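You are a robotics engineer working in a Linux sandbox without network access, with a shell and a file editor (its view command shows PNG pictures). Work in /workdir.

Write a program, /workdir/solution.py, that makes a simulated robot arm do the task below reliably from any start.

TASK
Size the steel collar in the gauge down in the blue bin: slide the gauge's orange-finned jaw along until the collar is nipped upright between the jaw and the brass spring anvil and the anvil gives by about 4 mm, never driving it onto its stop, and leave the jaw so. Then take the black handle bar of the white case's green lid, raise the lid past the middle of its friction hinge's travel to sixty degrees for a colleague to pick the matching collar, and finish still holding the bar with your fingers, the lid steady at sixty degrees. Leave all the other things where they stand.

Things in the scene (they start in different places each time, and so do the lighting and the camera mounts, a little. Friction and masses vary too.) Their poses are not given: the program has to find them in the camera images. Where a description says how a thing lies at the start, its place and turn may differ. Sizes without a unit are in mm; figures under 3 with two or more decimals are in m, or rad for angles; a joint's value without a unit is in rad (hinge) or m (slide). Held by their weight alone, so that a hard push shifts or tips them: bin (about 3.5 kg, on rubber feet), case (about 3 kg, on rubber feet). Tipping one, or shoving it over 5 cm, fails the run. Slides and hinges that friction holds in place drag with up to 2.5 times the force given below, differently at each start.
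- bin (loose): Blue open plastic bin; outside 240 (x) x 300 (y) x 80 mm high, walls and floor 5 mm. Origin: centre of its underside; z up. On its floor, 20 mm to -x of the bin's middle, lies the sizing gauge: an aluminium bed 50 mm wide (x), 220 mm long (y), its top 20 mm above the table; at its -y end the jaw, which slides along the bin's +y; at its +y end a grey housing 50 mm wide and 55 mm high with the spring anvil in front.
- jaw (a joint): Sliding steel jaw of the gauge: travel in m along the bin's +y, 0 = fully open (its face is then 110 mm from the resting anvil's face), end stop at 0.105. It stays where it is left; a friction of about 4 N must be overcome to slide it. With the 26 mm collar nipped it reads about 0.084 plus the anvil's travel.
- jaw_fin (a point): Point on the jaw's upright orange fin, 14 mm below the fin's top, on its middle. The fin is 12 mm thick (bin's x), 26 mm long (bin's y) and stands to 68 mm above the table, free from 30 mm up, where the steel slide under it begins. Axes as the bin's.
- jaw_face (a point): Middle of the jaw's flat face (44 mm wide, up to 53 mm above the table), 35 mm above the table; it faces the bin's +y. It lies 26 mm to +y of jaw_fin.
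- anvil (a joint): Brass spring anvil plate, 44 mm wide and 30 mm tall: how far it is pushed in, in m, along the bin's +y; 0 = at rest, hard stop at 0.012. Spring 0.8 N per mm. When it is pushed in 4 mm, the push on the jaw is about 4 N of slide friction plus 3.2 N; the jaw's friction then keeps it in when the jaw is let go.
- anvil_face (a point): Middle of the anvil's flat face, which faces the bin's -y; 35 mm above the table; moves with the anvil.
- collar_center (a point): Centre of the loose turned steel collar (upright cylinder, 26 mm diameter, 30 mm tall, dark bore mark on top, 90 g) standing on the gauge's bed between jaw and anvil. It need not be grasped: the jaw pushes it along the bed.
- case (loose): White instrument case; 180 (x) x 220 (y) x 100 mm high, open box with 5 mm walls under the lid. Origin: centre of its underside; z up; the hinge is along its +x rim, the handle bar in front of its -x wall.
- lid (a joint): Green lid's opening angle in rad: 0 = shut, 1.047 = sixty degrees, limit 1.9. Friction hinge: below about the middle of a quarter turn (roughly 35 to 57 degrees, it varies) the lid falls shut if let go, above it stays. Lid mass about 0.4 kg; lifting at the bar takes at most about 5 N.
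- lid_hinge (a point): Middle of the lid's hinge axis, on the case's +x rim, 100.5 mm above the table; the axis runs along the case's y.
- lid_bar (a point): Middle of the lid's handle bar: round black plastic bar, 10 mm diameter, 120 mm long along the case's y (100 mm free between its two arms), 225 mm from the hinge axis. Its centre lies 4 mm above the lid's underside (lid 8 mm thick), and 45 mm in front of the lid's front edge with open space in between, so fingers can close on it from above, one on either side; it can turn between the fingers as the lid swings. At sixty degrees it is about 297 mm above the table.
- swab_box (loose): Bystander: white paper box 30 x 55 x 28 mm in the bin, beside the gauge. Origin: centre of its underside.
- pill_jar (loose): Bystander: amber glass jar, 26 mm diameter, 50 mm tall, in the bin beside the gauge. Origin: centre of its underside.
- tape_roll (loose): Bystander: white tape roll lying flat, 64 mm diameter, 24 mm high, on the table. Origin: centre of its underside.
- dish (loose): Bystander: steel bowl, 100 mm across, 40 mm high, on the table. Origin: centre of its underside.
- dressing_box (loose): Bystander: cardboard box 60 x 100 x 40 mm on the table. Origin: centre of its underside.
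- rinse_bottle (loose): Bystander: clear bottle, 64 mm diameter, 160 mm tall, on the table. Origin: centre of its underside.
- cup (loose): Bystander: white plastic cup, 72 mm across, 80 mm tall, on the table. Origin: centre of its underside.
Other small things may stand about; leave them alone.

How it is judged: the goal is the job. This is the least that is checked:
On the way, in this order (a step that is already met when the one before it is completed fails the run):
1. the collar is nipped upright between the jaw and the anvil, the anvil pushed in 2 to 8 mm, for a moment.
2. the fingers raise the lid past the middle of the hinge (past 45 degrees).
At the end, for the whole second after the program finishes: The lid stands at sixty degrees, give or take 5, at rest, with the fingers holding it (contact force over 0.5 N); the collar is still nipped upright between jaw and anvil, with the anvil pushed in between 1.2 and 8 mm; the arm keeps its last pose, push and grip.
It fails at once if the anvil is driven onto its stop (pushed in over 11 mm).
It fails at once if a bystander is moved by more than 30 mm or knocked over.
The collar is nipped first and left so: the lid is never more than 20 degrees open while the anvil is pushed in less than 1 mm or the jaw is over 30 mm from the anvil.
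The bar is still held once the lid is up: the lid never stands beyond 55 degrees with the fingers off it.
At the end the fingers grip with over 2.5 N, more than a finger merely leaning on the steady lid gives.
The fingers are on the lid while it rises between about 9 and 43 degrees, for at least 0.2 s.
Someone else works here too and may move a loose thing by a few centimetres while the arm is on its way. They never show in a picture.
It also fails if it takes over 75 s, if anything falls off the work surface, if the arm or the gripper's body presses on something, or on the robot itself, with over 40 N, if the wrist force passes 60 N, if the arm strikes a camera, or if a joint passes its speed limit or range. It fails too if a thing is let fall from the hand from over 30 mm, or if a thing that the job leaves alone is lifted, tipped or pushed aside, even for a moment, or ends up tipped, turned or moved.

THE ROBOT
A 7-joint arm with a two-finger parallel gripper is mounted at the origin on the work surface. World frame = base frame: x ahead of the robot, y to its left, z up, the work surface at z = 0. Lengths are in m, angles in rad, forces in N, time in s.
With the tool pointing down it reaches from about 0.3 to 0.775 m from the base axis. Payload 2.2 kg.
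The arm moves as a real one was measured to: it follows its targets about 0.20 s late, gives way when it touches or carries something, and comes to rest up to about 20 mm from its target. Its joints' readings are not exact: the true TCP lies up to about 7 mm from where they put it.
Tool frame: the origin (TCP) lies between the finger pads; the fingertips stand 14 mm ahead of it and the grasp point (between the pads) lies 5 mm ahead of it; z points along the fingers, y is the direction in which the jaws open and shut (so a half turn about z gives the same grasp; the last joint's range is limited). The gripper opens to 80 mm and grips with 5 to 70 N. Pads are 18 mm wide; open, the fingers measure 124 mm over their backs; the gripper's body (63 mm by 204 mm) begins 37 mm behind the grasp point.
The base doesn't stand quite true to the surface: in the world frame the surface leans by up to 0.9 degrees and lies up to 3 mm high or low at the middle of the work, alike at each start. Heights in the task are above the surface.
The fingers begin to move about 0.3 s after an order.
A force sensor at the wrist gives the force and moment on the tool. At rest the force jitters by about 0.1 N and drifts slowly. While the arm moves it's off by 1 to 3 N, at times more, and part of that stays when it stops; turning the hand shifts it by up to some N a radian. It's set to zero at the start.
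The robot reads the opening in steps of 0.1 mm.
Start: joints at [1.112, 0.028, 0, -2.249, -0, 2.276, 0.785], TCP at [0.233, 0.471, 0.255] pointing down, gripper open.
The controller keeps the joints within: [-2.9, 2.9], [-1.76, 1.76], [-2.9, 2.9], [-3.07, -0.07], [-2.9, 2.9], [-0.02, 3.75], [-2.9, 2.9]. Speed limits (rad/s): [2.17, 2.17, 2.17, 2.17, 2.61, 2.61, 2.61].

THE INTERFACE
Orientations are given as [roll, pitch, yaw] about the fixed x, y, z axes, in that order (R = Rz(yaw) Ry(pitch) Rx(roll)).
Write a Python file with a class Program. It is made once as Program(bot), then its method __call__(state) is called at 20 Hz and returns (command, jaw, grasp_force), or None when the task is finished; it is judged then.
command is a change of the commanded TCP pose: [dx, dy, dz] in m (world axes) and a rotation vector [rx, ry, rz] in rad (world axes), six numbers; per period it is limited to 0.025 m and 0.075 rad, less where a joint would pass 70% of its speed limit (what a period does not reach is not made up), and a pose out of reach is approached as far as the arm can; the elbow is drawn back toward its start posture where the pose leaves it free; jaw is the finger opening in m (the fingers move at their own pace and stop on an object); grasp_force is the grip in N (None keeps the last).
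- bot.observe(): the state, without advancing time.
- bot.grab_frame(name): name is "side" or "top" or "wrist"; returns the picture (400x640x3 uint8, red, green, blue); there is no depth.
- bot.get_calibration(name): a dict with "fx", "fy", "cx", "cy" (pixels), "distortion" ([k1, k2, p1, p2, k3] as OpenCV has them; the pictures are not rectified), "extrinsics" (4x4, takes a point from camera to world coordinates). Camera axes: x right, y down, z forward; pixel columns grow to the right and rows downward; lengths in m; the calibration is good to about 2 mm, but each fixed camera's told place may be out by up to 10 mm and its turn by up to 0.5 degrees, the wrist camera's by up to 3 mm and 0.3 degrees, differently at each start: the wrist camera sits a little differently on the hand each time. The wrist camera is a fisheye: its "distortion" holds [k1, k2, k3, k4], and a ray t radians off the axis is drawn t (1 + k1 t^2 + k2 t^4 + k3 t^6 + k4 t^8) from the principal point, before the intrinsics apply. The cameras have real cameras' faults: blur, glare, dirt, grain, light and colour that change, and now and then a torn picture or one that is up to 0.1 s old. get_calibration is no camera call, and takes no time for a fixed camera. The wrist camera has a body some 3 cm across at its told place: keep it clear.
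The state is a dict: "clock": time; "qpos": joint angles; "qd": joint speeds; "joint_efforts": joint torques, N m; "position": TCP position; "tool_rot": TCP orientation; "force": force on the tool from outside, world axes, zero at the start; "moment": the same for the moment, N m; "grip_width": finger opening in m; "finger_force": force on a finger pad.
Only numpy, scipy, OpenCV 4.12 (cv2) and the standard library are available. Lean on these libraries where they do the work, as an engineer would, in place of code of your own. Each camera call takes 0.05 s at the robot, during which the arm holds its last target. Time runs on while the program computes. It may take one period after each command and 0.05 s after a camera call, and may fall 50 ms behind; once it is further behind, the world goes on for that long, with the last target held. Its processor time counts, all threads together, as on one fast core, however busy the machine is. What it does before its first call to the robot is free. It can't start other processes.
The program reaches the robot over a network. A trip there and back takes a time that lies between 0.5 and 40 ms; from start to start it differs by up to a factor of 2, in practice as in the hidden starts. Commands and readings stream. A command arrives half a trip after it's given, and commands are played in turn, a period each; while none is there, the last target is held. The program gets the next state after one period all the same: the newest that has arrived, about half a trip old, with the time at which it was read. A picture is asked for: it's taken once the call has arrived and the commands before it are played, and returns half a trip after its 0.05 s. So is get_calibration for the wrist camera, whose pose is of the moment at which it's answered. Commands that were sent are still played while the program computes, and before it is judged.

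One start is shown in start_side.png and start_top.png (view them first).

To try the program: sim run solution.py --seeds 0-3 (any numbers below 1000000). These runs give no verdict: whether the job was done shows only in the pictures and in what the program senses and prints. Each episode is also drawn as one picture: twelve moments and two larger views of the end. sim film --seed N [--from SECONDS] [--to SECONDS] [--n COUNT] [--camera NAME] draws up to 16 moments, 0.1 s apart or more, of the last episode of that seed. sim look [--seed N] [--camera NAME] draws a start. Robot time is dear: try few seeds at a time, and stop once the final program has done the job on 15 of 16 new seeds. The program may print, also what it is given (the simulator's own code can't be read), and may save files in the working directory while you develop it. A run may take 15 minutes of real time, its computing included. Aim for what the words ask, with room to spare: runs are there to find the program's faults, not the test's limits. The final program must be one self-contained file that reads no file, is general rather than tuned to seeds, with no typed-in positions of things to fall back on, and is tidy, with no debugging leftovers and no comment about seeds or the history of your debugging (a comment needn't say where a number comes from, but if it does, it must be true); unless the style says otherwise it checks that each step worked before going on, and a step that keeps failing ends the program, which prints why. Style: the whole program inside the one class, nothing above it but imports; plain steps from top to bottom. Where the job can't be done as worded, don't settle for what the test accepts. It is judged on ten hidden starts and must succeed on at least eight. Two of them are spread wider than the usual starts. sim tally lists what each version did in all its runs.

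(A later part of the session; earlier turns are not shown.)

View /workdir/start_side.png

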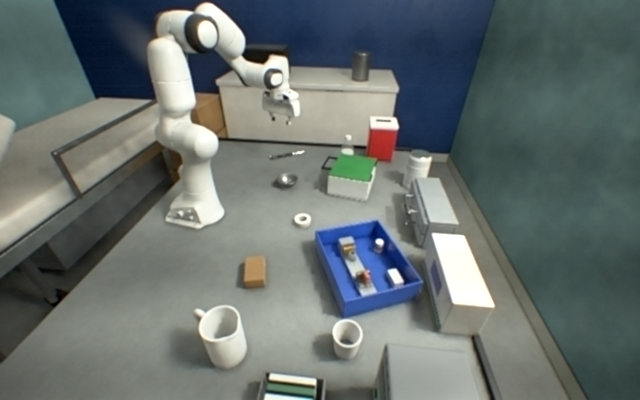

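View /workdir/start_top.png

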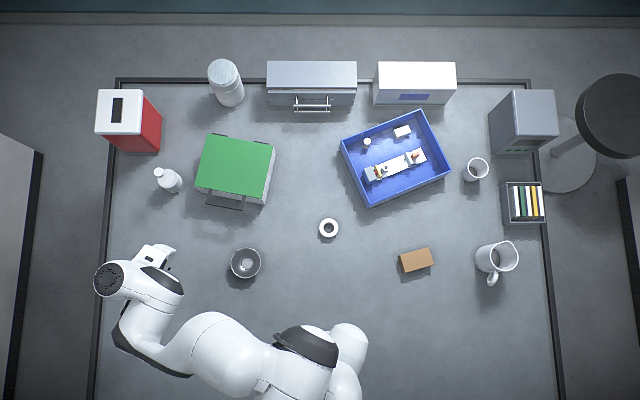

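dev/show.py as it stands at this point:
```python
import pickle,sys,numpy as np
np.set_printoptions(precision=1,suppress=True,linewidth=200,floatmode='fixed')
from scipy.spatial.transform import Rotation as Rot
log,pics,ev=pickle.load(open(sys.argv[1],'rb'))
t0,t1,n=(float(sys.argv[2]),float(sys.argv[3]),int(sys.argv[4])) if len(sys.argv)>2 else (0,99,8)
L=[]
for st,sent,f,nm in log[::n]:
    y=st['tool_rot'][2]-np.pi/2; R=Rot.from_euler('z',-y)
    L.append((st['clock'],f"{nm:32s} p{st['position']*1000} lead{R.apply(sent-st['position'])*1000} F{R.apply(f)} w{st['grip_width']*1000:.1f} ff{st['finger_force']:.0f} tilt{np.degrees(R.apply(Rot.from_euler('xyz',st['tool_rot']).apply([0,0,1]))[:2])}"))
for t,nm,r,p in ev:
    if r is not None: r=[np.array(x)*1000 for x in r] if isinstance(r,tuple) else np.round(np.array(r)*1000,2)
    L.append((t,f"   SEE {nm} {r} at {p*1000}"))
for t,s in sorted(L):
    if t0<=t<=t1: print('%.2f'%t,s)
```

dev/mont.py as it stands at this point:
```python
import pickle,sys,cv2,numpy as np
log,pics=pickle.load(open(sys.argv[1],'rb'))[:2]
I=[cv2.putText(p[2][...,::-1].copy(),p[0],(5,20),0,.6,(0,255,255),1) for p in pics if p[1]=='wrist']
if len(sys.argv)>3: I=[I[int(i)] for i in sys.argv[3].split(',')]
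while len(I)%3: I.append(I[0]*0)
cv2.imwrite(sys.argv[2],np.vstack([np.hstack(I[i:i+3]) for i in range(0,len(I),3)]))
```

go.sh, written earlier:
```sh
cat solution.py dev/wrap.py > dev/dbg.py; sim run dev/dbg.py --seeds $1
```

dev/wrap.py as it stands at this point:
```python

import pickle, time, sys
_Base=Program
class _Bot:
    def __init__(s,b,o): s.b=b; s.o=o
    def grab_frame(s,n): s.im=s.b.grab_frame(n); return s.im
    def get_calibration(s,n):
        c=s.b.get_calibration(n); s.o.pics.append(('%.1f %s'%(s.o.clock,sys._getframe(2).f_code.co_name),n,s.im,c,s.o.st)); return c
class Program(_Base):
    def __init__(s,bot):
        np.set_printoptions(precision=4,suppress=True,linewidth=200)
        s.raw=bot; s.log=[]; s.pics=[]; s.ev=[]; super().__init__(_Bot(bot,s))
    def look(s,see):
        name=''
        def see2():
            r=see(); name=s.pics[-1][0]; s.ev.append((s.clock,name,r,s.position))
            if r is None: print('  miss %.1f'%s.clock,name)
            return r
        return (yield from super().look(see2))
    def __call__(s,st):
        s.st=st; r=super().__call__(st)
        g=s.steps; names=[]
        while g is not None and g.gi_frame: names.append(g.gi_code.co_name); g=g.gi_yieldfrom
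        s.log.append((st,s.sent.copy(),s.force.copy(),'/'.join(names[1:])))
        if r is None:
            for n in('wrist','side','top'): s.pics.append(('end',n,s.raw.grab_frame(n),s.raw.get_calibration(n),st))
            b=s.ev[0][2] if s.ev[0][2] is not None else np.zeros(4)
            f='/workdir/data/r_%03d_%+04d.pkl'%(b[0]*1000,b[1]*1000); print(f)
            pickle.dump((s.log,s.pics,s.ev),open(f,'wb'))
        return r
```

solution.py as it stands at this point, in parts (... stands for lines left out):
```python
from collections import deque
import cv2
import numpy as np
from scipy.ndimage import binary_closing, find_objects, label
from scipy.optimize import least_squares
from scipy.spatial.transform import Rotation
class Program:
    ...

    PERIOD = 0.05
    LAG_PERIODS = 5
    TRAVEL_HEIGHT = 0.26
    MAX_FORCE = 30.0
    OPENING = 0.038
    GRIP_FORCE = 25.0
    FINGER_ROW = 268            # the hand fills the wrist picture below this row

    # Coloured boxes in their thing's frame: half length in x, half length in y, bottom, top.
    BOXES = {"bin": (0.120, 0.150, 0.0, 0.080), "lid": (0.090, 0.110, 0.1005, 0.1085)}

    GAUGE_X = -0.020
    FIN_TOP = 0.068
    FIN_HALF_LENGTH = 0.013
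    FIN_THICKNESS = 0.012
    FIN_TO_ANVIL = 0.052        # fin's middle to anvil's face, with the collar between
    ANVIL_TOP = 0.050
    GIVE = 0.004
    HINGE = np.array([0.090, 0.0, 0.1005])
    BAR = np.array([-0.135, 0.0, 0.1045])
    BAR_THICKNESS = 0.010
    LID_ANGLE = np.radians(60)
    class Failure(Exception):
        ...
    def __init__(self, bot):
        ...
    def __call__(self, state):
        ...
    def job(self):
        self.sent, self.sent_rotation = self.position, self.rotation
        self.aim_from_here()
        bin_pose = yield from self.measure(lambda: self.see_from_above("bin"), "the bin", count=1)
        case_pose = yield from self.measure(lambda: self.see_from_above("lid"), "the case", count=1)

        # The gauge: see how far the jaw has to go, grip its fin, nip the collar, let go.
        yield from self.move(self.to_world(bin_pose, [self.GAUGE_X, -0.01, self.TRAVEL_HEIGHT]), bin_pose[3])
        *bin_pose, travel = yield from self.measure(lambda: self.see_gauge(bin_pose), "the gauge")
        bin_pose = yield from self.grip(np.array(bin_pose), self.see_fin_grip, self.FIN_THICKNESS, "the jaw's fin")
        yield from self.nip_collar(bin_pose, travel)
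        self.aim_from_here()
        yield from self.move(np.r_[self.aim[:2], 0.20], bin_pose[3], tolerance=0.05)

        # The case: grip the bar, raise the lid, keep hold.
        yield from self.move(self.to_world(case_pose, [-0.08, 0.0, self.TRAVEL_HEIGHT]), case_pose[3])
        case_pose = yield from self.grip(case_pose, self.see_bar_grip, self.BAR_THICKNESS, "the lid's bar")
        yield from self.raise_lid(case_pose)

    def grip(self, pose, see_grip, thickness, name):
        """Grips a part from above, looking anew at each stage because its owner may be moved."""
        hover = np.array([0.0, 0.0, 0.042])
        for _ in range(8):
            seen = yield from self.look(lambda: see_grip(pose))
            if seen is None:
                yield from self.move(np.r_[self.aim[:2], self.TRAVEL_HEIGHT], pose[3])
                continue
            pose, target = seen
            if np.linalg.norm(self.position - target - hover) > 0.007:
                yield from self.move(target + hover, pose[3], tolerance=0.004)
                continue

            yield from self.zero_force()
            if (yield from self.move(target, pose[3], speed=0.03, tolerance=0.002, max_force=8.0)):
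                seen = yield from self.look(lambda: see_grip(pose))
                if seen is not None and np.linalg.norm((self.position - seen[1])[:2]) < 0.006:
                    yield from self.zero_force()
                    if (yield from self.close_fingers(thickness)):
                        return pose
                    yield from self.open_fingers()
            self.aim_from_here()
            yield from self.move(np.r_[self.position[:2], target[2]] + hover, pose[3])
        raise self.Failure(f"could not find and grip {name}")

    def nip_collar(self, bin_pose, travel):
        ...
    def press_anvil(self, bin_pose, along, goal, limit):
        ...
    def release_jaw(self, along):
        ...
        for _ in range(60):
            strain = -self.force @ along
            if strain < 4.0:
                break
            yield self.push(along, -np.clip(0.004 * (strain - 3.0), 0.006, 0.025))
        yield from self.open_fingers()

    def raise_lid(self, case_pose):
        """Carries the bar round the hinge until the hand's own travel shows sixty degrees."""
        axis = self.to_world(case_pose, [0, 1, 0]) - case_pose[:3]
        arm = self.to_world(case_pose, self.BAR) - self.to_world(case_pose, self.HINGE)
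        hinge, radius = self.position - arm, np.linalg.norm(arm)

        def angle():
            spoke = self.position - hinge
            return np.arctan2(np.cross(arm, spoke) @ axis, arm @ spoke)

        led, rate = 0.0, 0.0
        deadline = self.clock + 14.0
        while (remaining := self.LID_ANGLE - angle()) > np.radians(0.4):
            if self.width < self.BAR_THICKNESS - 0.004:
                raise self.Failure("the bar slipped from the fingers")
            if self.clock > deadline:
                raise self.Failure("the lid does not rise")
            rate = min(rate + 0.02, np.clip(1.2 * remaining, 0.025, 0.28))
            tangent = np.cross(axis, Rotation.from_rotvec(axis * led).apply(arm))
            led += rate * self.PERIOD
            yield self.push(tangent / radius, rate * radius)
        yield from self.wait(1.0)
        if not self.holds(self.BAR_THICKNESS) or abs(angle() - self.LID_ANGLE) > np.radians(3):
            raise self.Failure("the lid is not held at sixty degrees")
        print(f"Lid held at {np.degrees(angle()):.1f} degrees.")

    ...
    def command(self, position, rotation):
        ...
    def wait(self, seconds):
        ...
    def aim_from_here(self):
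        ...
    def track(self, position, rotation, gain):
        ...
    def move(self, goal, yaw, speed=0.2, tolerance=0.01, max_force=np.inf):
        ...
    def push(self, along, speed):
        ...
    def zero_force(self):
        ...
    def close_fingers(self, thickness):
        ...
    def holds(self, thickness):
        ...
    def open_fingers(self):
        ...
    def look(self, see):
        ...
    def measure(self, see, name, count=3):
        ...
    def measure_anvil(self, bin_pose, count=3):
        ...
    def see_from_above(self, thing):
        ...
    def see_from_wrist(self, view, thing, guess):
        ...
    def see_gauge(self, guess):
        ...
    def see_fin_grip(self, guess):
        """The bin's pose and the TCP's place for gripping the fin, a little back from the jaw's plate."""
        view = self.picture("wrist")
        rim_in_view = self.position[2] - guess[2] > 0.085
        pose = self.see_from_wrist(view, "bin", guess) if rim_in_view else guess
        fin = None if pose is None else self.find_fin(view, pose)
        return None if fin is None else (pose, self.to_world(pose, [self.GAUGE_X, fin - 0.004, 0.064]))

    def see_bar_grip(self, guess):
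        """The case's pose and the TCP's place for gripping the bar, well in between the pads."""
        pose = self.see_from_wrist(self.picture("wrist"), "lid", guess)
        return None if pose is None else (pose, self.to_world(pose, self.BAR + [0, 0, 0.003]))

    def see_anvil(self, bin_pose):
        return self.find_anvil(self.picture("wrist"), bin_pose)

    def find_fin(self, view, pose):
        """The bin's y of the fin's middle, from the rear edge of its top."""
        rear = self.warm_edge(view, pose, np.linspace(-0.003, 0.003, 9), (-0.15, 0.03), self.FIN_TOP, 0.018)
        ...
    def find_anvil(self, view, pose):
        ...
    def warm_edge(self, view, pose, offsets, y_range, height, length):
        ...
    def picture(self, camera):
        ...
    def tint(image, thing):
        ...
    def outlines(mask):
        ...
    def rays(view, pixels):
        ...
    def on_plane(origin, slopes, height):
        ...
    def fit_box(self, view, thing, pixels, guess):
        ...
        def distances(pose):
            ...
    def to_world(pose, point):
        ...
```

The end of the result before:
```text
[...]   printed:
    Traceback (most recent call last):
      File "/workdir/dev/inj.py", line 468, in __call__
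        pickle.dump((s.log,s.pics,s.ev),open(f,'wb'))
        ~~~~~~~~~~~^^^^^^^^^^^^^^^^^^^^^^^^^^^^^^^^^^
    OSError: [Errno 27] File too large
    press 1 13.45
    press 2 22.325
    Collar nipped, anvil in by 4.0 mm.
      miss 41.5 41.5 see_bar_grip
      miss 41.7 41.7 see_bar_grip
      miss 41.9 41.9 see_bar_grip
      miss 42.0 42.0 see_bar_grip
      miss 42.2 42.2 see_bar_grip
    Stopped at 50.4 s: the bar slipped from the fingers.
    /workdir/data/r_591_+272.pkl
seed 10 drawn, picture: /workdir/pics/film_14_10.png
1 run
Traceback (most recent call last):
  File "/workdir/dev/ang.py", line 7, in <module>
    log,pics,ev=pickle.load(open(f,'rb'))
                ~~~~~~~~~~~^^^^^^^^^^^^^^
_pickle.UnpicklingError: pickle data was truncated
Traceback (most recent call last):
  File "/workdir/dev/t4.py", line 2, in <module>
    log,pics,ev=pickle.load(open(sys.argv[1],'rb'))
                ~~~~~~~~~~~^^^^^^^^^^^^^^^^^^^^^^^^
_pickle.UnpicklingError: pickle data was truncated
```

```bash
cd /workdir; sim film --seed 10 --from 44.5 --to 50.5 --n 12 --camera wrist; rm data/r_*; python3 - <<'E'
w=open('dev/wrap.py').read()
w=w.replace("pickle.dump((s.log,s.pics,s.ev)","A=[i for i,p in enumerate(s.pics) if 'anvil' in p[0]]; s.pics=[p for i,p in enumerate(s.pics) if i not in A[3:-8] or i%4==0]\n            pickle.dump((s.log,s.pics,s.ev)")
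open('dev/wrap.py','w').write(w)
E
sh dev/go.sh 10
```

```text
picture: /workdir/pics/part_0_10.png
seed 10: ran (33.63 s)
  peaks (forces smoothed over 0.04 s; joint_speed as a share of its limit): {'wrist_N': 12.2, 'joint_speed': 0.35}
  printed:
    Collar nipped, anvil in by 3.8 mm.
    Stopped at 32.2 s: the bar slipped from the fingers.
    /workdir/data/r_591_+272.pkl
seed 10 drawn, picture: /workdir/pics/film_15_10.png
1 run
```

```bash
cd /workdir; python3 dev/show.py data/r_591_+272.pkl 20 99 3 | cut -c1-170;  python3 dev/show.py data/r_591_+272.pkl 0 9 100 | cut -c1-170; python3 dev/mont.py data/r_591_+272.pkl m.png -4,-3,-2,-1
```

View /workdir/pics/part_0_10.png

View /workdir/m.png

```text
20.10 move                             p[589.1 294.3 201.5] lead[-2.9 -3.7  3.4] F[-0.0  0.1  0.1] w37.9 ff0 tilt[1.0 1.1]
20.25 move/wait                        p[588.6 294.1 201.4] lead[-2.6 -3.4  3.6] F[ 0.1 -0.1  0.5] w37.9 ff0 tilt[0.9 1.0]
20.40 move                             p[588.5 294.0 201.2] lead[-2.4 -3.8  3.8] F[0.0 0.0 0.3] w37.9 ff0 tilt[0.9 1.0]
20.55 move                             p[588.5 294.0 201.2] lead[ -0.7 -11.2   4.6] F[0.1 0.0 0.5] w37.9 ff0 tilt[0.9 1.0]
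20.70 move                             p[588.2 292.7 200.3] lead[  2.5 -25.2   7.2] F[0.2 0.4 0.0] w37.9 ff0 tilt[0.8 0.9]
20.85 move                             p[587.4 284.2 198.9] lead[  5.0 -39.5  11.1] F[ 0.3  0.1 -0.8] w37.9 ff0 tilt[0.5 0.6]
21.00 move                             p[585.8 265.8 200.0] lead[  4.9 -50.5  13.1] F[-0.0  0.6  0.8] w37.9 ff0 tilt[0.2 0.3]
21.15 move                             p[583.0 239.2 203.6] lead[  2.9 -58.5  13.3] F[-0.2  1.2 -0.1] w37.9 ff0 tilt[-0.1 -0.1]
21.30 move                             p[579.2 206.6 207.9] lead[ -0.3 -64.4  13.1] F[0.1 1.0 0.8] w37.9 ff0 tilt[-0.2 -0.3]
21.45 move                             p[573.8 169.4 212.2] lead[ -3.8 -68.3  13.2] F[ 0.3  2.5 -0.3] w37.9 ff0 tilt[-0.2 -0.5]
21.60 move                             p[566.9 128.6 216.8] lead[ -7.3 -70.2  13.4] F[-0.9  1.4 -0.9] w37.9 ff0 tilt[-0.3 -0.6]
21.75 move                             p[558.9  85.1 221.8] lead[-10.5 -70.1  13.2] F[ 0.0  1.5 -2.1] w37.9 ff0 tilt[-0.4 -0.7]
21.90 move                             p[550.1  40.3 227.0] lead[-13.1 -68.5  12.7] F[-0.4 -1.8  0.4] w37.9 ff0 tilt[-0.6 -0.7]
22.05 move                             p[541.1  -4.6 232.3] lead[-15.4 -65.7  12.1] F[-0.9 -0.8 -0.3] w37.9 ff0 tilt[-0.5 -0.6]
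22.20 move                             p[532.2 -48.5 237.3] lead[-17.2 -61.7  11.6] F[ 1.0 -0.3 -0.3] w37.9 ff0 tilt[-0.4 -0.5]
22.35 move                             p[523.9 -90.7 241.9] lead[-18.5 -56.5  11.2] F[0.1 0.1 3.1] w37.9 ff0 tilt[-0.0 -0.4]
22.50 move                             p[ 515.8 -130.1  245.8] lead[-18.6 -50.0  11.0] F[ 1.2 -1.3  0.4] w37.9 ff0 tilt[ 0.3 -0.6]
22.65 move                             p[ 505.9 -165.1  248.0] lead[-15.1 -43.6  11.9] F[ 0.1 -1.4 -0.2] w37.9 ff0 tilt[ 0.3 -0.6]
22.80 move                             p[ 497.2 -195.0  251.4] lead[-11.0 -36.6  10.9] F[ 0.3 -0.6  0.1] w37.9 ff0 tilt[ 0.3 -0.6]
22.95 move                             p[ 490.5 -219.1  256.8] lead[ -6.6 -28.6   7.3] F[ 0.1 -1.1  0.5] w37.9 ff0 tilt[ 0.5 -0.6]
23.10 move                             p[ 485.7 -237.0  261.4] lead[ -1.6 -19.1   3.5] F[-0.2 -1.1  1.0] w37.9 ff0 tilt[ 0.6 -0.6]
23.25 move                             p[ 483.1 -248.6  263.3] lead[ 3.2 -8.9  1.6] F[-0.3 -1.3  0.4] w37.9 ff0 tilt[ 0.6 -0.6]
23.40 move                             p[ 482.6 -253.3  263.2] lead[ 4.8 -4.5  1.8] F[-0.4 -0.5  0.2] w37.9 ff0 tilt[ 0.5 -0.6]
23.55 move/wait                        p[ 483.6 -252.6  262.6] lead[ 3.7 -4.9  2.4] F[ 0.1 -0.5  0.3] w37.9 ff0 tilt[ 0.5 -0.5]
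23.70    SEE 23.7 see_bar_grip [array([ 571.0, -249.9,   -2.2,  248.3]), array([ 440.2, -283.1,  105.3])] at [ 484.3 -251.7  262.3]
23.70 grip/move                        p[ 484.3 -251.7  262.3] lead[ 2.4 -5.8  1.9] F[ 0.5  0.2 -0.0] w37.9 ff0 tilt[ 0.5 -0.5]
23.91 grip/move                        p[ 484.3 -251.8  262.3] lead[-2.3 -6.9 -8.1] F[ 0.3 -0.1  0.2] w37.9 ff0 tilt[ 0.5 -0.5]
24.06 grip/move                        p[ 483.2 -253.2  259.9] lead[ -9.7  -8.0 -24.2] F[ 0.3 -0.8  0.4] w37.9 ff0 tilt[ 0.3 -0.3]
24.21 grip/move                        p[ 478.1 -256.9  249.4] lead[-14.9  -8.4 -36.8] F[-0.2  0.3  1.4] w37.9 ff0 tilt[-0.3  0.1]
24.36 grip/move                        p[ 469.8 -262.7  229.0] lead[-16.7  -7.8 -40.2] F[ 1.0 -1.3  1.1] w37.9 ff0 tilt[-0.5  0.3]
24.51 grip/move                        p[ 459.3 -268.6  204.1] lead[-14.8  -7.2 -35.7] F[-0.7 -1.3  0.4] w37.9 ff0 tilt[-0.6  0.4]
24.66 grip/move                        p[ 449.1 -273.8  180.5] lead[ -9.9  -6.2 -25.4] F[ 1.1 -1.3 -0.2] w37.9 ff0 tilt[-0.7  0.5]
24.81 grip/move                        p[ 441.2 -277.7  162.4] lead[ -2.6  -4.7 -10.1] F[-0.1 -0.7 -0.3] w37.9 ff0 tilt[-0.7  0.6]
24.96 grip/move                        p[ 437.4 -279.7  153.0] lead[ 1.6 -3.7 -0.7] F[-0.2 -0.6 -0.1] w37.9 ff0 tilt[-0.8  0.7]
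25.11 grip/move                        p[ 437.6 -279.6  151.8] lead[ 1.7 -4.5 -0.4] F[ 0.1 -0.2 -0.2] w37.9 ff0 tilt[-0.7  0.7]
25.26 grip/move                        p[ 438.5 -279.3  151.9] lead[ 1.0 -5.9 -1.9] F[-0.1 -0.6 -0.1] w37.9 ff0 tilt[-0.5  0.6]
25.41 grip/move                        p[ 439.4 -279.8  152.2] lead[ 0.4 -6.2 -3.6] F[-0.1 -0.2  0.0] w37.9 ff0 tilt[-0.2  0.5]
25.56 grip/move                        p[ 439.8 -280.9  151.8] lead[ 0.2 -5.8 -4.6] F[-0.0 -0.4 -0.3] w37.9 ff0 tilt[-0.0  0.3]
25.71 grip/move/wait                   p[ 439.9 -281.7  150.4] lead[ 0.3 -5.2 -3.6] F[-0.9 -0.2  0.2] w37.9 ff0 tilt[0.1 0.3]
25.86 grip/move/wait                   p[ 439.9 -282.0  148.9] lead[ 0.3 -4.9 -2.2] F[ 0.2 -0.1  0.1] w37.9 ff0 tilt[0.2 0.3]
25.91    SEE 25.9 see_bar_grip [array([ 573.6, -246.5,   -2.2,  251.0]), array([ 442.9, -280.0,  105.3])] at [ 440.0 -282.0  148.7]
26.07 grip/zero_force/wait             p[ 440.1 -281.9  148.4] lead[ 0.1 -5.0 -1.6] F[0.0 0.1 0.2] w37.9 ff0 tilt[0.2 0.3]
26.22 grip/move                        p[ 440.2 -281.8  148.4] lead[ 0.0 -5.3 -3.3] F[ 0.1  0.1 -0.1] w37.9 ff0 tilt[0.3 0.3]
26.37 grip/move                        p[ 440.4 -281.8  148.2] lead[-0.0 -5.5 -7.0] F[ 0.1 -0.3  0.2] w37.9 ff0 tilt[0.3 0.4]
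26.52 grip/move                        p[ 440.7 -281.8  146.3] lead[ -0.1  -5.4 -10.7] F[-0.0 -0.6  0.3] w37.9 ff0 tilt[0.4 0.3]
26.67 grip/move                        p[ 440.9 -281.6  141.9] lead[  0.0  -5.5 -13.0] F[ 0.2 -0.3 -0.1] w37.9 ff0 tilt[0.4 0.3]
26.82 grip/move                        p[ 441.1 -281.2  135.6] lead[  0.2  -5.7 -13.7] F[ 0.0 -0.3  0.3] w37.9 ff0 tilt[0.4 0.3]
26.97 grip/move                        p[ 441.3 -280.8  128.6] lead[  0.3  -6.0 -13.2] F[-0.7 -0.2 -0.2] w37.9 ff0 tilt[0.3 0.3]
27.12 grip/move                        p[ 441.4 -280.5  121.5] lead[  0.6  -6.2 -11.7] F[ 0.1 -0.4  0.0] w37.9 ff0 tilt[0.2 0.2]
27.27 grip/move                        p[ 441.3 -280.2  115.1] lead[ 1.1 -6.5 -9.3] F[ 0.3  0.2 -0.7] w37.9 ff0 tilt[0.1 0.1]
27.42 grip/move                        p[ 441.3 -279.8  109.8] lead[ 1.5 -7.0 -6.1] F[-0.1  0.3 -0.8] w37.9 ff0 tilt[0.0 0.1]
27.57 grip/move                        p[ 441.2 -279.6  106.3] lead[ 1.9 -7.5 -2.7] F[-0.1 -0.6  0.3] w37.9 ff0 tilt[0.0 0.1]
27.72 grip/move                        p[ 441.2 -279.5  105.0] lead[ 2.3 -7.8 -1.2] F[-0.1 -0.4 -0.0] w37.9 ff0 tilt[-0.0  0.0]
27.87 grip/move/wait                   p[ 441.3 -279.6  105.0] lead[ 2.2 -7.7 -1.2] F[ 0.1 -0.5  0.2] w37.9 ff0 tilt[0.0 0.0]
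28.02    SEE 28.0 see_bar_grip [array([ 574.7, -244.1,   -2.2,  260.7]), array([ 444.3, -278.9,  105.3])] at [ 441.3 -279.7  104.9]
28.02 grip/zero_force/wait             p[ 441.3 -279.7  104.9] lead[ 2.3 -7.7 -1.2] F[-0.0 -0.4  0.2] w37.9 ff0 tilt[0.0 0.0]
28.22 grip/close_fingers/wait          p[ 441.3 -279.7  104.9] lead[ 2.3 -7.6 -1.2] F[ 0.0 -0.5  0.4] w37.9 ff0 tilt[0.0 0.0]
28.37 grip/close_fingers/wait          p[ 441.3 -279.7  104.9] lead[ 2.3 -7.6 -1.2] F[ 0.0  0.2 -0.1] w37.9 ff0 tilt[0.0 0.0]
28.52 grip/close_fingers/wait          p[ 441.2 -279.8  104.9] lead[ 2.3 -7.6 -1.2] F[ 0.2  0.2 -0.1] w37.9 ff0 tilt[0.0 0.0]
28.67 grip/close_fingers/wait          p[ 441.2 -279.8  104.9] lead[ 2.3 -7.6 -1.1] F[-0.0  0.3 -0.1] w27.2 ff0 tilt[0.0 0.0]
28.82 grip/close_fingers/wait          p[ 441.2 -279.9  104.9] lead[ 2.4 -7.5 -1.1] F[ 0.0  0.3 -0.0] w20.8 ff0 tilt[0.1 0.0]
28.97 grip/close_fingers/wait          p[ 441.2 -279.9  104.8] lead[ 2.4 -7.5 -1.1] F[-0.0  0.4 -0.2] w17.1 ff0 tilt[0.1 0.0]
29.12 grip/close_fingers/wait          p[ 441.1 -279.9  104.8] lead[ 2.4 -7.5 -1.1] F[-0.1  0.1 -0.3] w13.5 ff0 tilt[0.1 0.1]
29.27 grip/close_fingers/wait          p[ 440.9 -280.3  104.8] lead[ 2.8 -7.2 -1.1] F[-2.7  2.3  0.3] w9.9 ff1 tilt[0.0 0.0]
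29.42 grip/close_fingers/wait          p[ 440.6 -280.4  104.7] lead[ 3.0 -7.2 -1.0] F[-3.4  3.4  3.1] w8.3 ff24 tilt[0.0 0.1]
29.57 grip/close_fingers/wait          p[ 440.6 -280.4  104.7] lead[ 3.0 -7.2 -0.9] F[-3.4  3.4  3.2] w8.3 ff24 tilt[0.0 0.1]
29.72 raise_lid                        p[ 440.6 -280.4  104.7] lead[ 2.8 -7.0 -0.7] F[-3.5  3.4  3.5] w8.3 ff24 tilt[0.0 0.1]
29.87 raise_lid                        p[ 440.6 -280.4  104.7] lead[ 2.1 -6.2  1.4] F[-3.4  3.4  3.6] w8.3 ff24 tilt[0.0 0.1]
30.02 raise_lid                        p[ 440.6 -280.4  104.7] lead[ 1.5 -5.5  5.4] F[-3.6  3.4  3.8] w8.3 ff24 tilt[0.0 0.1]
30.17 raise_lid                        p[ 440.7 -280.4  104.8] lead[ 1.1 -4.9 11.4] F[-3.1  2.9  1.1] w8.3 ff24 tilt[0.0 0.0]
30.32 raise_lid                        p[ 440.7 -280.4  104.9] lead[ 1.3 -4.4 19.4] F[-2.5  2.2 -2.5] w8.3 ff25 tilt[0.0 0.0]
30.47 raise_lid                        p[ 440.8 -280.4  106.0] lead[ 2.1 -4.2 27.7] F[-2.6  1.9 -3.9] w8.3 ff25 tilt[-0.0  0.0]
30.62 raise_lid                        p[ 441.0 -280.3  112.0] lead[ 3.3 -4.1 31.1] F[-1.8  1.7 -5.1] w8.3 ff24 tilt[-0.0  0.0]
30.77 raise_lid                        p[ 441.7 -280.1  121.6] lead[ 4.4 -4.1 30.8] F[-2.6  0.7 -3.3] w8.3 ff24 tilt[ 0.0 -0.0]
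30.92 raise_lid                        p[ 443.0 -279.7  132.0] lead[ 5.5 -4.2 29.5] F[-1.7  0.6 -4.2] w8.0 ff24 tilt[ 0.2 -0.2]
31.07 raise_lid                        p[ 444.7 -279.2  142.1] lead[ 6.4 -4.2 28.4] F[-1.2  0.7 -4.1] w7.8 ff24 tilt[ 0.3 -0.2]
31.22 raise_lid                        p[ 446.8 -278.6  151.6] lead[ 7.3 -4.3 27.9] F[-1.3  0.2 -3.9] w7.6 ff23 tilt[ 0.4 -0.2]
31.37 raise_lid                        p[ 449.1 -278.0  160.6] lead[ 8.3 -4.3 27.7] F[-0.4  1.1 -3.4] w7.3 ff23 tilt[ 0.4 -0.2]
31.52 raise_lid                        p[ 451.8 -277.3  169.5] lead[ 9.3 -4.3 27.4] F[-3.3 -0.3 -3.3] w7.2 ff22 tilt[ 0.4 -0.2]
31.67 raise_lid                        p[ 455.0 -276.4  178.3] lead[10.2 -4.4 27.1] F[-1.6  1.4 -2.6] w6.8 ff21 tilt[ 0.4 -0.1]
31.82 raise_lid                        p[ 458.5 -275.5  187.0] lead[11.1 -4.4 26.6] F[-2.3  0.3 -2.8] w6.7 ff21 tilt[ 0.4 -0.1]
31.97 raise_lid                        p[ 462.4 -274.5  195.6] lead[12.0 -4.4 26.2] F[-1.4  0.5 -2.6] w6.4 ff21 tilt[ 0.4 -0.0]
32.12 raise_lid                        p[ 466.5 -273.5  203.9] lead[12.9 -4.4 25.8] F[-2.8  1.9 -2.9] w6.1 ff21 tilt[ 0.5 -0.0]
0.00    SEE 0.0 see_from_above [ 566.1 -236.2    0.0  258.0] at [231.5 468.6 251.4]
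0.00    SEE 0.0 see_from_above [ 591.3  272.0    0.0 -402.7] at [231.5 468.6 251.4]
0.00 move                             p[231.5 468.6 251.4] lead[ 0.8 -0.1  0.0] F[0.0 0.0 0.0] w80.5 ff0 tilt[-0.0 -0.4]
2.56    SEE 2.6 see_fin_grip [array([ 601.5,  265.7,   -0.7, -422.8]), array([563.0, 228.8,  63.3])] at [564.9 269.7 257.1]
2.56    SEE 2.6 see_gauge [ 601.2  266.1   -0.8 -420.3   58.9] at [564.9 269.7 257.1]
2.56    SEE 2.6 see_gauge [ 601.3  266.1   -0.7 -421.5   58.7] at [564.9 269.7 257.1]
2.56    SEE 2.6 see_gauge [ 601.5  265.9   -0.9 -422.7   58.5] at [564.9 269.7 257.1]
4.48    SEE 4.5 see_fin_grip [array([ 598.9,  266.8,   -1.8, -406.0]), array([561.2, 229.8,  62.2])] at [560.8 228.7 103.6]
5.38 grip/move                        p[561.8 229.4  96.4] lead[  2.4   0.0 -14.3] F[ 0.5  0.4 -0.3] w37.9 ff0 tilt[-0.2  0.1]
6.93    SEE 6.9 see_fin_grip [array([ 598.9,  266.8,   -1.8, -406.0]), array([561.4, 230.4,  62.2])] at [560.4 229.3  62.8]
```

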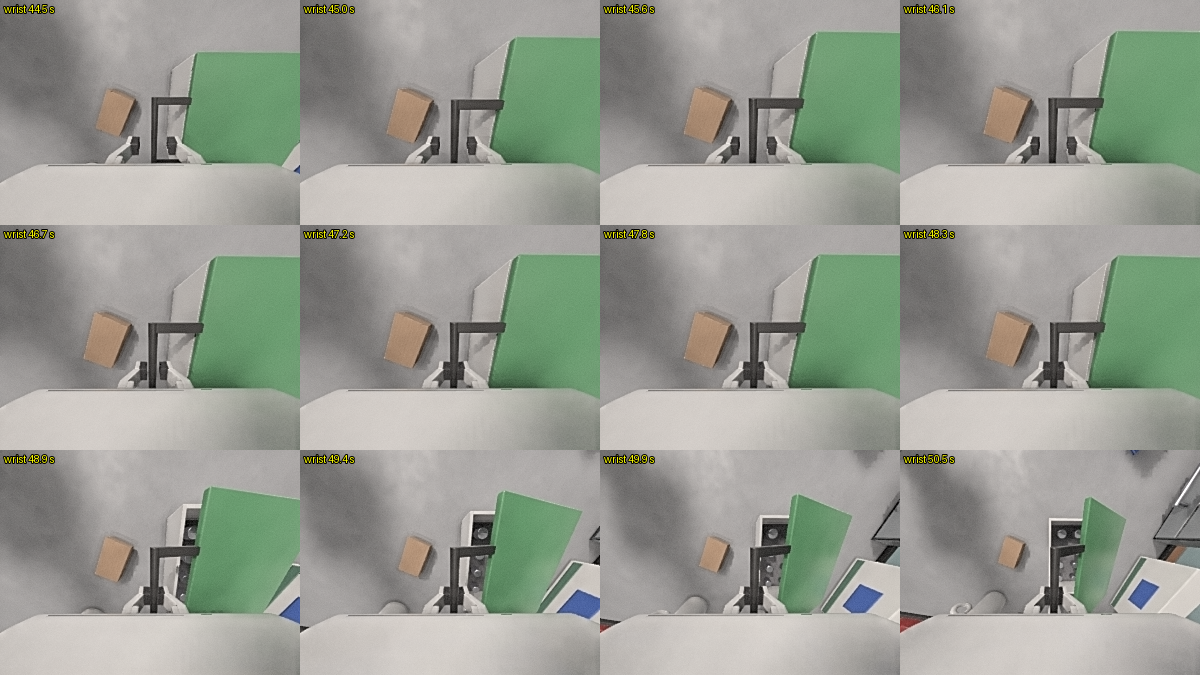

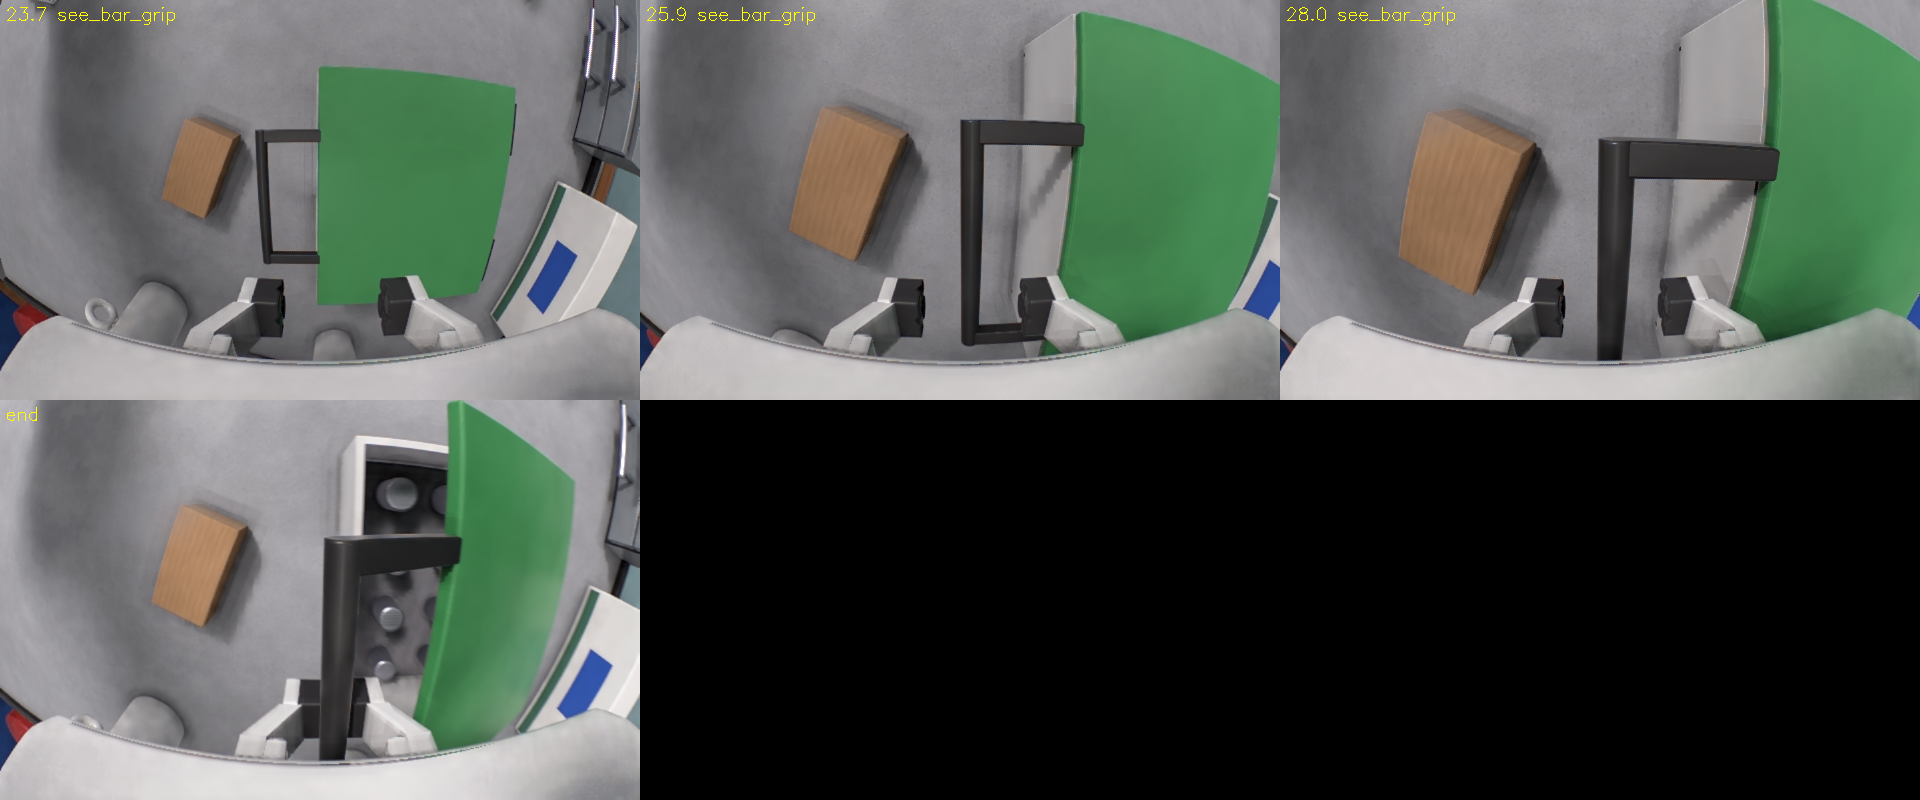

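```bash
cd /workdir; python3 - <<'E'
s=open('solution.py').read()
def between(a,b,new):
    global s
    i=s.index(a); j=s.index(b,i); s=s[:i]+new+s[j:]
def rep(a,b):
    global s
    assert s.count(a)==1,a
    s=s.replace(a,b)
between("        # The case: grip the bar","    def grip(self",'''        # The case: feel how high the lid lies, grip the bar, raise the lid, keep hold.
        yield from self.move(self.to_world(case_pose, [-0.08, 0.0, self.TRAVEL_HEIGHT]), case_pose[3])
        case_pose = yield from self.measure(lambda: self.see_case(case_pose), "the case")
        lid_top = yield from self.feel_lid(case_pose)
        case_pose = yield from self.grip(case_pose, lambda guess: self.see_bar_grip(guess, lid_top),
                                         self.BAR_THICKNESS, "the lid's bar")
        yield from self.raise_lid(case_pose)

''')
rep("    def raise_lid",'''    def feel_lid(self, case_pose):
        """The height of the lid's top by touch: the camera's is too rough to centre the bar on the pads."""
        up = np.array([0.0, 0.0, 1.0])
        expected = self.to_world(case_pose, [-0.05, 0.0, self.BOXES["lid"][3] + self.TIP_AHEAD])
        yield from self.move(expected + 0.018 * up, case_pose[3])
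        for _ in range(3):
            yield from self.zero_force()
            met_nothing = yield from self.move(expected - 0.015 * up, case_pose[3], speed=0.015, max_force=4.0)
            touch = self.position[2]
            self.aim_from_here()
            yield from self.move(expected + 0.028 * up, case_pose[3], tolerance=0.006)
            if not met_nothing and abs(touch - expected[2]) < 0.010:
                return touch - self.TIP_AHEAD
        raise self.Failure("could not feel the lid's top")

    def raise_lid''')
rep("    FINGER_ROW =","    TIP_AHEAD = 0.014           # of the TCP\n    PAD_AHEAD = 0.005\n    FINGER_ROW =")
between("    def see_bar_grip","    def see_anvil",'''    def see_case(self, guess):
        return self.see_from_wrist(self.picture("wrist"), "lid", guess)

    def see_bar_grip(self, guess, lid_top):
        """The case's pose and the TCP's place for gripping the bar with the middle of the pads."""
        pose = self.see_case(guess)
        height = lid_top - self.BOXES["lid"][3] + self.BAR[2] + self.PAD_AHEAD
        return None if pose is None else (pose, np.r_[self.to_world(pose, self.BAR)[:2], height])

''')
open('solution.py','w').write(s)
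w=open('dev/wrap.py').read()
w+='''    def feel_lid(s,p):
        z=yield from super().feel_lid(p); print('touch - vision %.1f mm'%((z-p[2]-.1085)*1000)); return z
    def raise_lid(s,p):
        w=s.width; yield from super().raise_lid(p); print('width %.1f -> %.1f'%(w*1000,s.width*1000))
'''
open('dev/wrap.py','w').write(w)
E
rm data/r_*; sh dev/go.sh 10-13; python3 dev/ang.py data/r_*.pkl;  python3 dev/show.py data/r_591_+272.pkl 23 36 4 | cut -c1-170
```

```text
seed 10: ran (41.71 s, 0.06 s of it while the program computed)
  peaks (forces smoothed over 0.04 s; joint_speed as a share of its limit): {'wrist_N': 12.2, 'joint_speed': 0.35}
  printed:
    Collar nipped, anvil in by 3.8 mm.
    touch - vision 6.5 mm
    Lid held at 60.1 degrees.
    width 9.2 -> 9.2
    /workdir/data/r_591_+272.pkl
seed 11: ran (42.14 s, 0.05 s of it while the program computed)
  peaks (forces smoothed over 0.04 s; joint_speed as a share of its limit): {'wrist_N': 14.7, 'joint_speed': 0.33}
  printed:
    Collar nipped, anvil in by 3.7 mm.
    touch - vision -0.1 mm
    Lid held at 59.9 degrees.
    width 9.2 -> 9.2
    /workdir/data/r_500_+322.pkl
seed 12: ran (43.56 s)
  peaks (forces smoothed over 0.04 s; joint_speed as a share of its limit): {'wrist_N': 9.77, 'joint_speed': 0.41}
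  printed:
    Collar nipped, anvil in by 3.8 mm.
    touch - vision -2.6 mm
    Lid held at 60.2 degrees.
    width 9.2 -> 9.2
    /workdir/data/r_543_-108.pkl
seed 13: ran (43.19 s)
  peaks (forces smoothed over 0.04 s; joint_speed as a share of its limit): {'wrist_N': 13.35, 'joint_speed': 0.32}; upsets: ['case was moved 32 mm at 23.9 s']
  printed:
    Collar nipped, anvil in by 3.7 mm.
    touch - vision -1.8 mm
    Lid held at 60.0 degrees.
    width 9.2 -> 9.2
    /workdir/data/r_549_-160.pkl
seed 10 drawn, picture: /workdir/pics/film_19_10.png
seed 11 drawn, picture: /workdir/pics/film_19_11.png
seed 12 drawn, picture: /workdir/pics/film_19_12.png
seed 13 drawn, picture: /workdir/pics/film_19_13.png
4 run
data/r_500_+322.pkl angle 58.4 [ 3.6 -1.7  1.8] med px 0.82 finger force 25
data/r_543_-108.pkl angle 58.5 [4.2 0.3 2. ] med px 0.60 finger force 25
data/r_549_-160.pkl angle 58.7 [ 3.  -1.3  1.1] med px 0.66 finger force 25
data/r_591_+272.pkl angle 60.8 [-4.8 -2.7 -2.3] med px 0.64 finger force 25
23.00 move                             p[ 488.7 -225.8  258.6] lead[ -5.0 -25.7   5.9] F[ 0.3 -0.8  0.7] w37.9 ff0 tilt[ 0.5 -0.6]
23.20 move                             p[ 483.8 -245.5  263.0] lead[  1.9 -11.8   1.9] F[-0.1 -0.9  0.1] w37.9 ff0 tilt[ 0.6 -0.6]
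23.40 move                             p[ 482.6 -253.3  263.2] lead[ 4.8 -4.5  1.8] F[-0.4 -0.5  0.2] w37.9 ff0 tilt[ 0.5 -0.6]
23.60 move/wait                        p[ 483.9 -252.2  262.4] lead[ 3.3 -5.3  2.5] F[ 0.3 -0.2  0.4] w37.9 ff0 tilt[ 0.5 -0.5]
23.70    SEE 23.7 see_case [ 571.0 -249.9   -2.2  248.3] at [ 484.3 -251.7  262.3]
23.70    SEE 23.7 see_case [ 571.0 -250.0   -2.4  247.9] at [ 484.3 -251.7  262.3]
23.70    SEE 23.7 see_case [ 571.0 -250.2   -2.3  248.4] at [ 484.3 -251.7  262.3]
23.97 feel_lid/feel_lid/move           p[ 484.2 -251.9  262.4] lead[ 4.6 -6.2 -4.2] F[-0.0 -0.0  0.1] w37.9 ff0 tilt[ 0.5 -0.5]
24.17 feel_lid/feel_lid/move           p[ 484.1 -251.4  259.2] lead[ 11.0  -9.6 -25.8] F[ 0.6 -0.2  0.5] w37.9 ff0 tilt[ 0.3 -0.2]
24.37 feel_lid/feel_lid/move           p[ 487.2 -250.6  241.7] lead[ 16.5 -13.5 -42.0] F[ 0.1 -0.6  0.8] w37.9 ff0 tilt[-0.1  0.2]
24.57 feel_lid/feel_lid/move           p[ 494.9 -251.0  209.1] lead[ 17.5 -14.8 -41.8] F[-0.3  0.6  1.1] w37.9 ff0 tilt[-0.2  0.3]
24.77 feel_lid/feel_lid/move           p[ 503.5 -252.3  174.4] lead[ 14.9 -13.8 -28.1] F[ 0.9 -0.3  0.4] w37.9 ff0 tilt[-0.5  0.3]
24.97 feel_lid/feel_lid/move           p[ 510.5 -254.0  149.1] lead[  9.4 -10.8  -5.9] F[ 0.8 -0.1 -0.2] w37.9 ff0 tilt[-0.7  0.4]
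25.17 feel_lid/feel_lid/move           p[ 514.1 -255.6  140.9] lead[ 6.7 -9.1  2.0] F[-0.3  0.2 -0.6] w37.9 ff0 tilt[-0.7  0.4]
25.37 feel_lid/feel_lid/move/wait      p[ 516.1 -256.7  142.4] lead[ 5.9 -8.9 -0.1] F[ 0.2 -0.3  0.3] w37.9 ff0 tilt[-0.4  0.4]
25.57 feel_lid/feel_lid/zero_force/wait p[ 517.0 -257.6  143.3] lead[ 5.2 -7.9 -1.0] F[ 0.2 -0.2 -0.1] w37.9 ff0 tilt[-0.2  0.4]
25.77 feel_lid/feel_lid/move           p[ 517.1 -257.4  143.2] lead[ 5.9 -9.2 -2.1] F[-0.1 -0.1  0.0] w37.9 ff0 tilt[-0.1  0.6]
25.97 feel_lid/feel_lid/move           p[ 517.9 -257.6  142.8] lead[  6.7 -11.2  -5.1] F[0.0 0.1 0.2] w37.9 ff0 tilt[0.0 0.6]
26.17 feel_lid/feel_lid/move           p[ 519.6 -258.9  140.1] lead[  6.3 -11.4  -6.6] F[ 0.1 -0.5  0.3] w37.9 ff0 tilt[0.2 0.5]
26.37 feel_lid/feel_lid/move           p[ 521.3 -260.1  135.8] lead[  5.5 -11.0  -6.5] F[-0.0 -0.2  0.1] w37.9 ff0 tilt[0.3 0.5]
26.57 feel_lid/feel_lid/move           p[ 522.4 -261.1  131.2] lead[  4.7 -10.4  -6.2] F[ 0.6 -0.5  0.1] w37.9 ff0 tilt[0.3 0.4]
26.77 feel_lid/feel_lid/move           p[ 522.8 -261.9  126.9] lead[ 4.3 -9.8 -6.2] F[-0.1  0.3  2.8] w37.9 ff1 tilt[0.2 0.2]
26.97 feel_lid/feel_lid/move           p[ 523.0 -261.9  126.7] lead[ 3.9 -9.9  3.0] F[-3.7  3.7  6.6] w38.1 ff3 tilt[0.1 0.2]
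27.17 feel_lid/feel_lid/move           p[ 523.7 -262.4  127.5] lead[ 2.9 -9.3 14.8] F[0.4 0.7 0.7] w37.9 ff0 tilt[0.1 0.0]
27.37 feel_lid/feel_lid/move           p[ 527.9 -265.8  133.0] lead[-1.5 -3.7 12.5] F[ 0.0  0.3 -0.1] w37.9 ff0 tilt[ 0.6 -0.6]
27.57 feel_lid/feel_lid/move           p[ 528.6 -266.3  137.6] lead[-4.0 -0.8 10.2] F[ 0.0 -0.4  0.5] w37.9 ff0 tilt[ 0.8 -0.7]
27.77 feel_lid/feel_lid/move           p[ 527.6 -265.5  140.1] lead[-4.9  0.0 10.1] F[-0.2 -0.4  0.4] w37.9 ff0 tilt[ 0.5 -0.4]
27.97 feel_lid/feel_lid/move           p[ 526.6 -264.8  142.5] lead[-5.5  0.5 10.1] F[ 0.1 -0.1 -0.1] w37.9 ff0 tilt[ 0.3 -0.2]
28.17 feel_lid/feel_lid/move/wait      p[ 525.9 -264.2  145.1] lead[-5.6  0.5  8.4] F[ 0.2 -0.1  0.9] w37.9 ff0 tilt[ 0.1 -0.0]
28.37    SEE 28.4 see_case [array([ 570.9, -246.8,   -2.2,  253.8]), array([ 440.2, -280.7,  113.7])] at [ 525.7 -264.0  146.9]
28.37 grip/move                        p[ 525.7 -264.0  146.9] lead[-6.4  0.2  6.7] F[-0.0  0.1  0.1] w37.9 ff0 tilt[ 0.1 -0.0]
28.62 grip/move                        p[ 525.0 -264.2  146.9] lead[-22.3   0.7   8.2] F[ 0.8  0.2 -0.1] w37.9 ff0 tilt[0.0 0.0]
28.82 grip/move                        p[ 514.0 -267.0  146.5] lead[-39.3   1.2  11.1] F[0.5 0.1 0.4] w37.9 ff0 tilt[-0.4  0.3]
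29.02 grip/move                        p[ 489.3 -273.3  148.7] lead[-40.5   1.5  11.3] F[ 1.6  0.1 -1.4] w37.9 ff0 tilt[-1.0  0.8]
29.23 grip/move                        p[ 462.0 -279.9  152.7] lead[-24.2   1.8   8.3] F[-1.1  0.2 -0.5] w37.9 ff0 tilt[-1.1  1.1]
29.43 grip/move                        p[ 444.9 -281.8  155.9] lead[-7.1 -0.3  5.2] F[0.5 0.2 0.5] w37.9 ff0 tilt[-1.0  1.1]
29.62 grip/move/wait                   p[ 441.4 -280.3  157.1] lead[-4.1 -2.5  4.0] F[ 0.0 -0.0  0.1] w37.9 ff0 tilt[-1.0  1.0]
29.77    SEE 29.8 see_case [array([ 573.0, -247.0,   -2.2,  248.9]), array([ 442.2, -280.2,  113.7])] at [ 441.1 -280.1  156.8]
29.88 grip/zero_force/wait             p[ 441.0 -280.1  156.7] lead[-3.7 -2.8  4.3] F[-0.3 -0.1  0.2] w37.9 ff0 tilt[-1.0  1.0]
30.08 grip/move                        p[ 441.0 -280.1  156.7] lead[-3.9 -2.9  2.7] F[-0.0  0.2 -0.1] w37.9 ff0 tilt[-1.0  1.0]
30.28 grip/move                        p[ 441.2 -280.3  156.0] lead[-4.1 -2.7 -2.2] F[ 0.7 -0.3  0.1] w37.9 ff0 tilt[-0.8  0.7]
30.48 grip/move                        p[ 439.9 -279.7  153.2] lead[-2.9 -3.8 -7.8] F[0.4 0.2 0.5] w37.9 ff0 tilt[-0.4  0.3]
30.68 grip/move                        p[ 438.1 -278.7  148.7] lead[ -0.4  -6.0 -13.9] F[0.4 0.7 0.3] w37.9 ff0 tilt[-0.1  0.0]
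30.88 grip/move                        p[ 437.9 -278.4  140.1] lead[  1.2  -7.4 -16.1] F[0.1 0.2 0.4] w37.9 ff0 tilt[ 0.0 -0.1]
31.08 grip/move                        p[ 438.1 -278.3  128.6] lead[  2.5  -8.6 -12.7] F[ 0.5  1.0 -1.0] w37.9 ff0 tilt[-0.0 -0.1]
31.28 grip/move                        p[ 437.8 -278.0  118.8] lead[  4.1 -10.2  -6.7] F[ 0.1  0.0 -0.3] w37.9 ff0 tilt[-0.1 -0.1]
31.48 grip/move                        p[ 438.2 -278.1  113.7] lead[  5.1 -11.4  -1.6] F[-0.1  0.1 -0.3] w37.9 ff0 tilt[-0.1 -0.1]
31.68 grip/move                        p[ 440.1 -279.2  113.5] lead[  4.5 -10.6  -1.2] F[ 0.4  0.4 -0.2] w37.9 ff0 tilt[-0.0 -0.1]
31.88 grip/move/wait                   p[ 441.7 -280.2  114.1] lead[ 3.2 -9.3 -1.7] F[ 0.6 -0.0  0.1] w37.9 ff0 tilt[ 0.1 -0.2]
31.98    SEE 32.0 see_case [array([ 574.6, -244.6,   -2.2,  259.1]), array([ 444.1, -279.2,  113.7])] at [ 442.0 -280.4  114.0]
32.13 grip/zero_force/wait             p[ 442.1 -280.4  113.9] lead[ 2.9 -9.0 -1.6] F[ 0.5  0.0 -0.2] w37.9 ff0 tilt[ 0.1 -0.2]
32.33 grip/close_fingers/wait          p[ 442.1 -280.4  113.9] lead[ 2.9 -9.0 -1.5] F[ 0.1 -0.0  0.0] w37.9 ff0 tilt[ 0.1 -0.2]
32.53 grip/close_fingers/wait          p[ 442.1 -280.4  113.9] lead[ 2.9 -9.0 -1.5] F[-0.3  0.2  0.0] w35.8 ff0 tilt[ 0.2 -0.2]
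32.73 grip/close_fingers/wait          p[ 442.1 -280.3  113.9] lead[ 2.8 -9.0 -1.5] F[-0.2  0.1  0.1] w22.3 ff0 tilt[ 0.2 -0.2]
32.93 grip/close_fingers/wait          p[ 442.1 -280.3  113.8] lead[ 2.8 -9.0 -1.5] F[-0.3 -0.1  0.1] w17.1 ff0 tilt[ 0.2 -0.2]
33.13 grip/close_fingers/wait          p[ 442.0 -280.5  113.9] lead[ 3.0 -8.9 -1.5] F[-4.9  3.4  2.7] w12.4 ff2 tilt[ 0.2 -0.2]
33.33 grip/close_fingers/wait          p[ 440.9 -281.4  113.5] lead[ 4.3 -8.3 -1.2] F[-5.3  3.9  4.2] w9.2 ff25 tilt[ 0.2 -0.1]
33.53 grip/close_fingers/wait          p[ 440.9 -281.4  113.5] lead[ 4.3 -8.3 -1.2] F[-5.2  3.8  4.2] w9.2 ff25 tilt[ 0.2 -0.1]
33.73 raise_lid/raise_lid              p[ 440.9 -281.4  113.5] lead[ 3.4 -7.7 -0.5] F[-5.3  3.9  4.2] w9.2 ff25 tilt[ 0.2 -0.1]
33.93 raise_lid/raise_lid              p[ 440.9 -281.4  113.5] lead[ 2.0 -6.5  3.6] F[-5.1  4.0  4.3] w9.2 ff25 tilt[ 0.2 -0.1]
34.13 raise_lid/raise_lid              p[ 440.9 -281.4  113.5] lead[ 0.8 -5.4 11.3] F[-4.6  3.3  2.6] w9.2 ff25 tilt[ 0.2 -0.1]
34.33 raise_lid/raise_lid              p[ 440.9 -281.3  113.7] lead[ 1.1 -5.0 22.3] F[-2.4  1.0 -2.8] w9.2 ff25 tilt[ 0.2 -0.1]
34.53 raise_lid/raise_lid              p[ 441.1 -281.3  118.3] lead[ 2.7 -5.0 30.2] F[-1.4 -0.1 -3.8] w9.2 ff25 tilt[ 0.2 -0.1]
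34.73 raise_lid/raise_lid              p[ 441.9 -281.0  130.2] lead[ 4.3 -5.1 30.7] F[-0.8 -0.2 -3.9] w9.2 ff25 tilt[ 0.2 -0.1]
34.93 raise_lid/raise_lid              p[ 443.5 -280.6  143.4] lead[ 5.8 -5.1 29.7] F[-2.0  0.6 -3.1] w9.2 ff25 tilt[ 0.3 -0.1]
35.13 raise_lid/raise_lid              p[ 445.7 -279.9  155.8] lead[ 7.4 -5.2 29.3] F[-3.0 -0.7 -3.6] w9.2 ff25 tilt[0.3 0.0]
35.33 raise_lid/raise_lid              p[ 448.4 -279.3  167.7] lead[ 9.1 -5.3 29.2] F[-2.7  0.9 -3.0] w9.2 ff25 tilt[0.3 0.1]
35.53 raise_lid/raise_lid              p[ 451.7 -278.4  179.4] lead[10.7 -5.3 29.0] F[-3.2  1.8 -2.8] w9.2 ff25 tilt[0.3 0.2]
35.73 raise_lid/raise_lid              p[ 455.6 -277.4  191.0] lead[12.4 -5.3 28.6] F[-3.1  1.7 -2.8] w9.2 ff25 tilt[0.3 0.3]
35.93 raise_lid/raise_lid              p[ 460.2 -276.2  202.5] lead[14.1 -5.3 27.9] F[-3.1  0.8 -2.9] w9.2 ff25 tilt[0.3 0.4]
```

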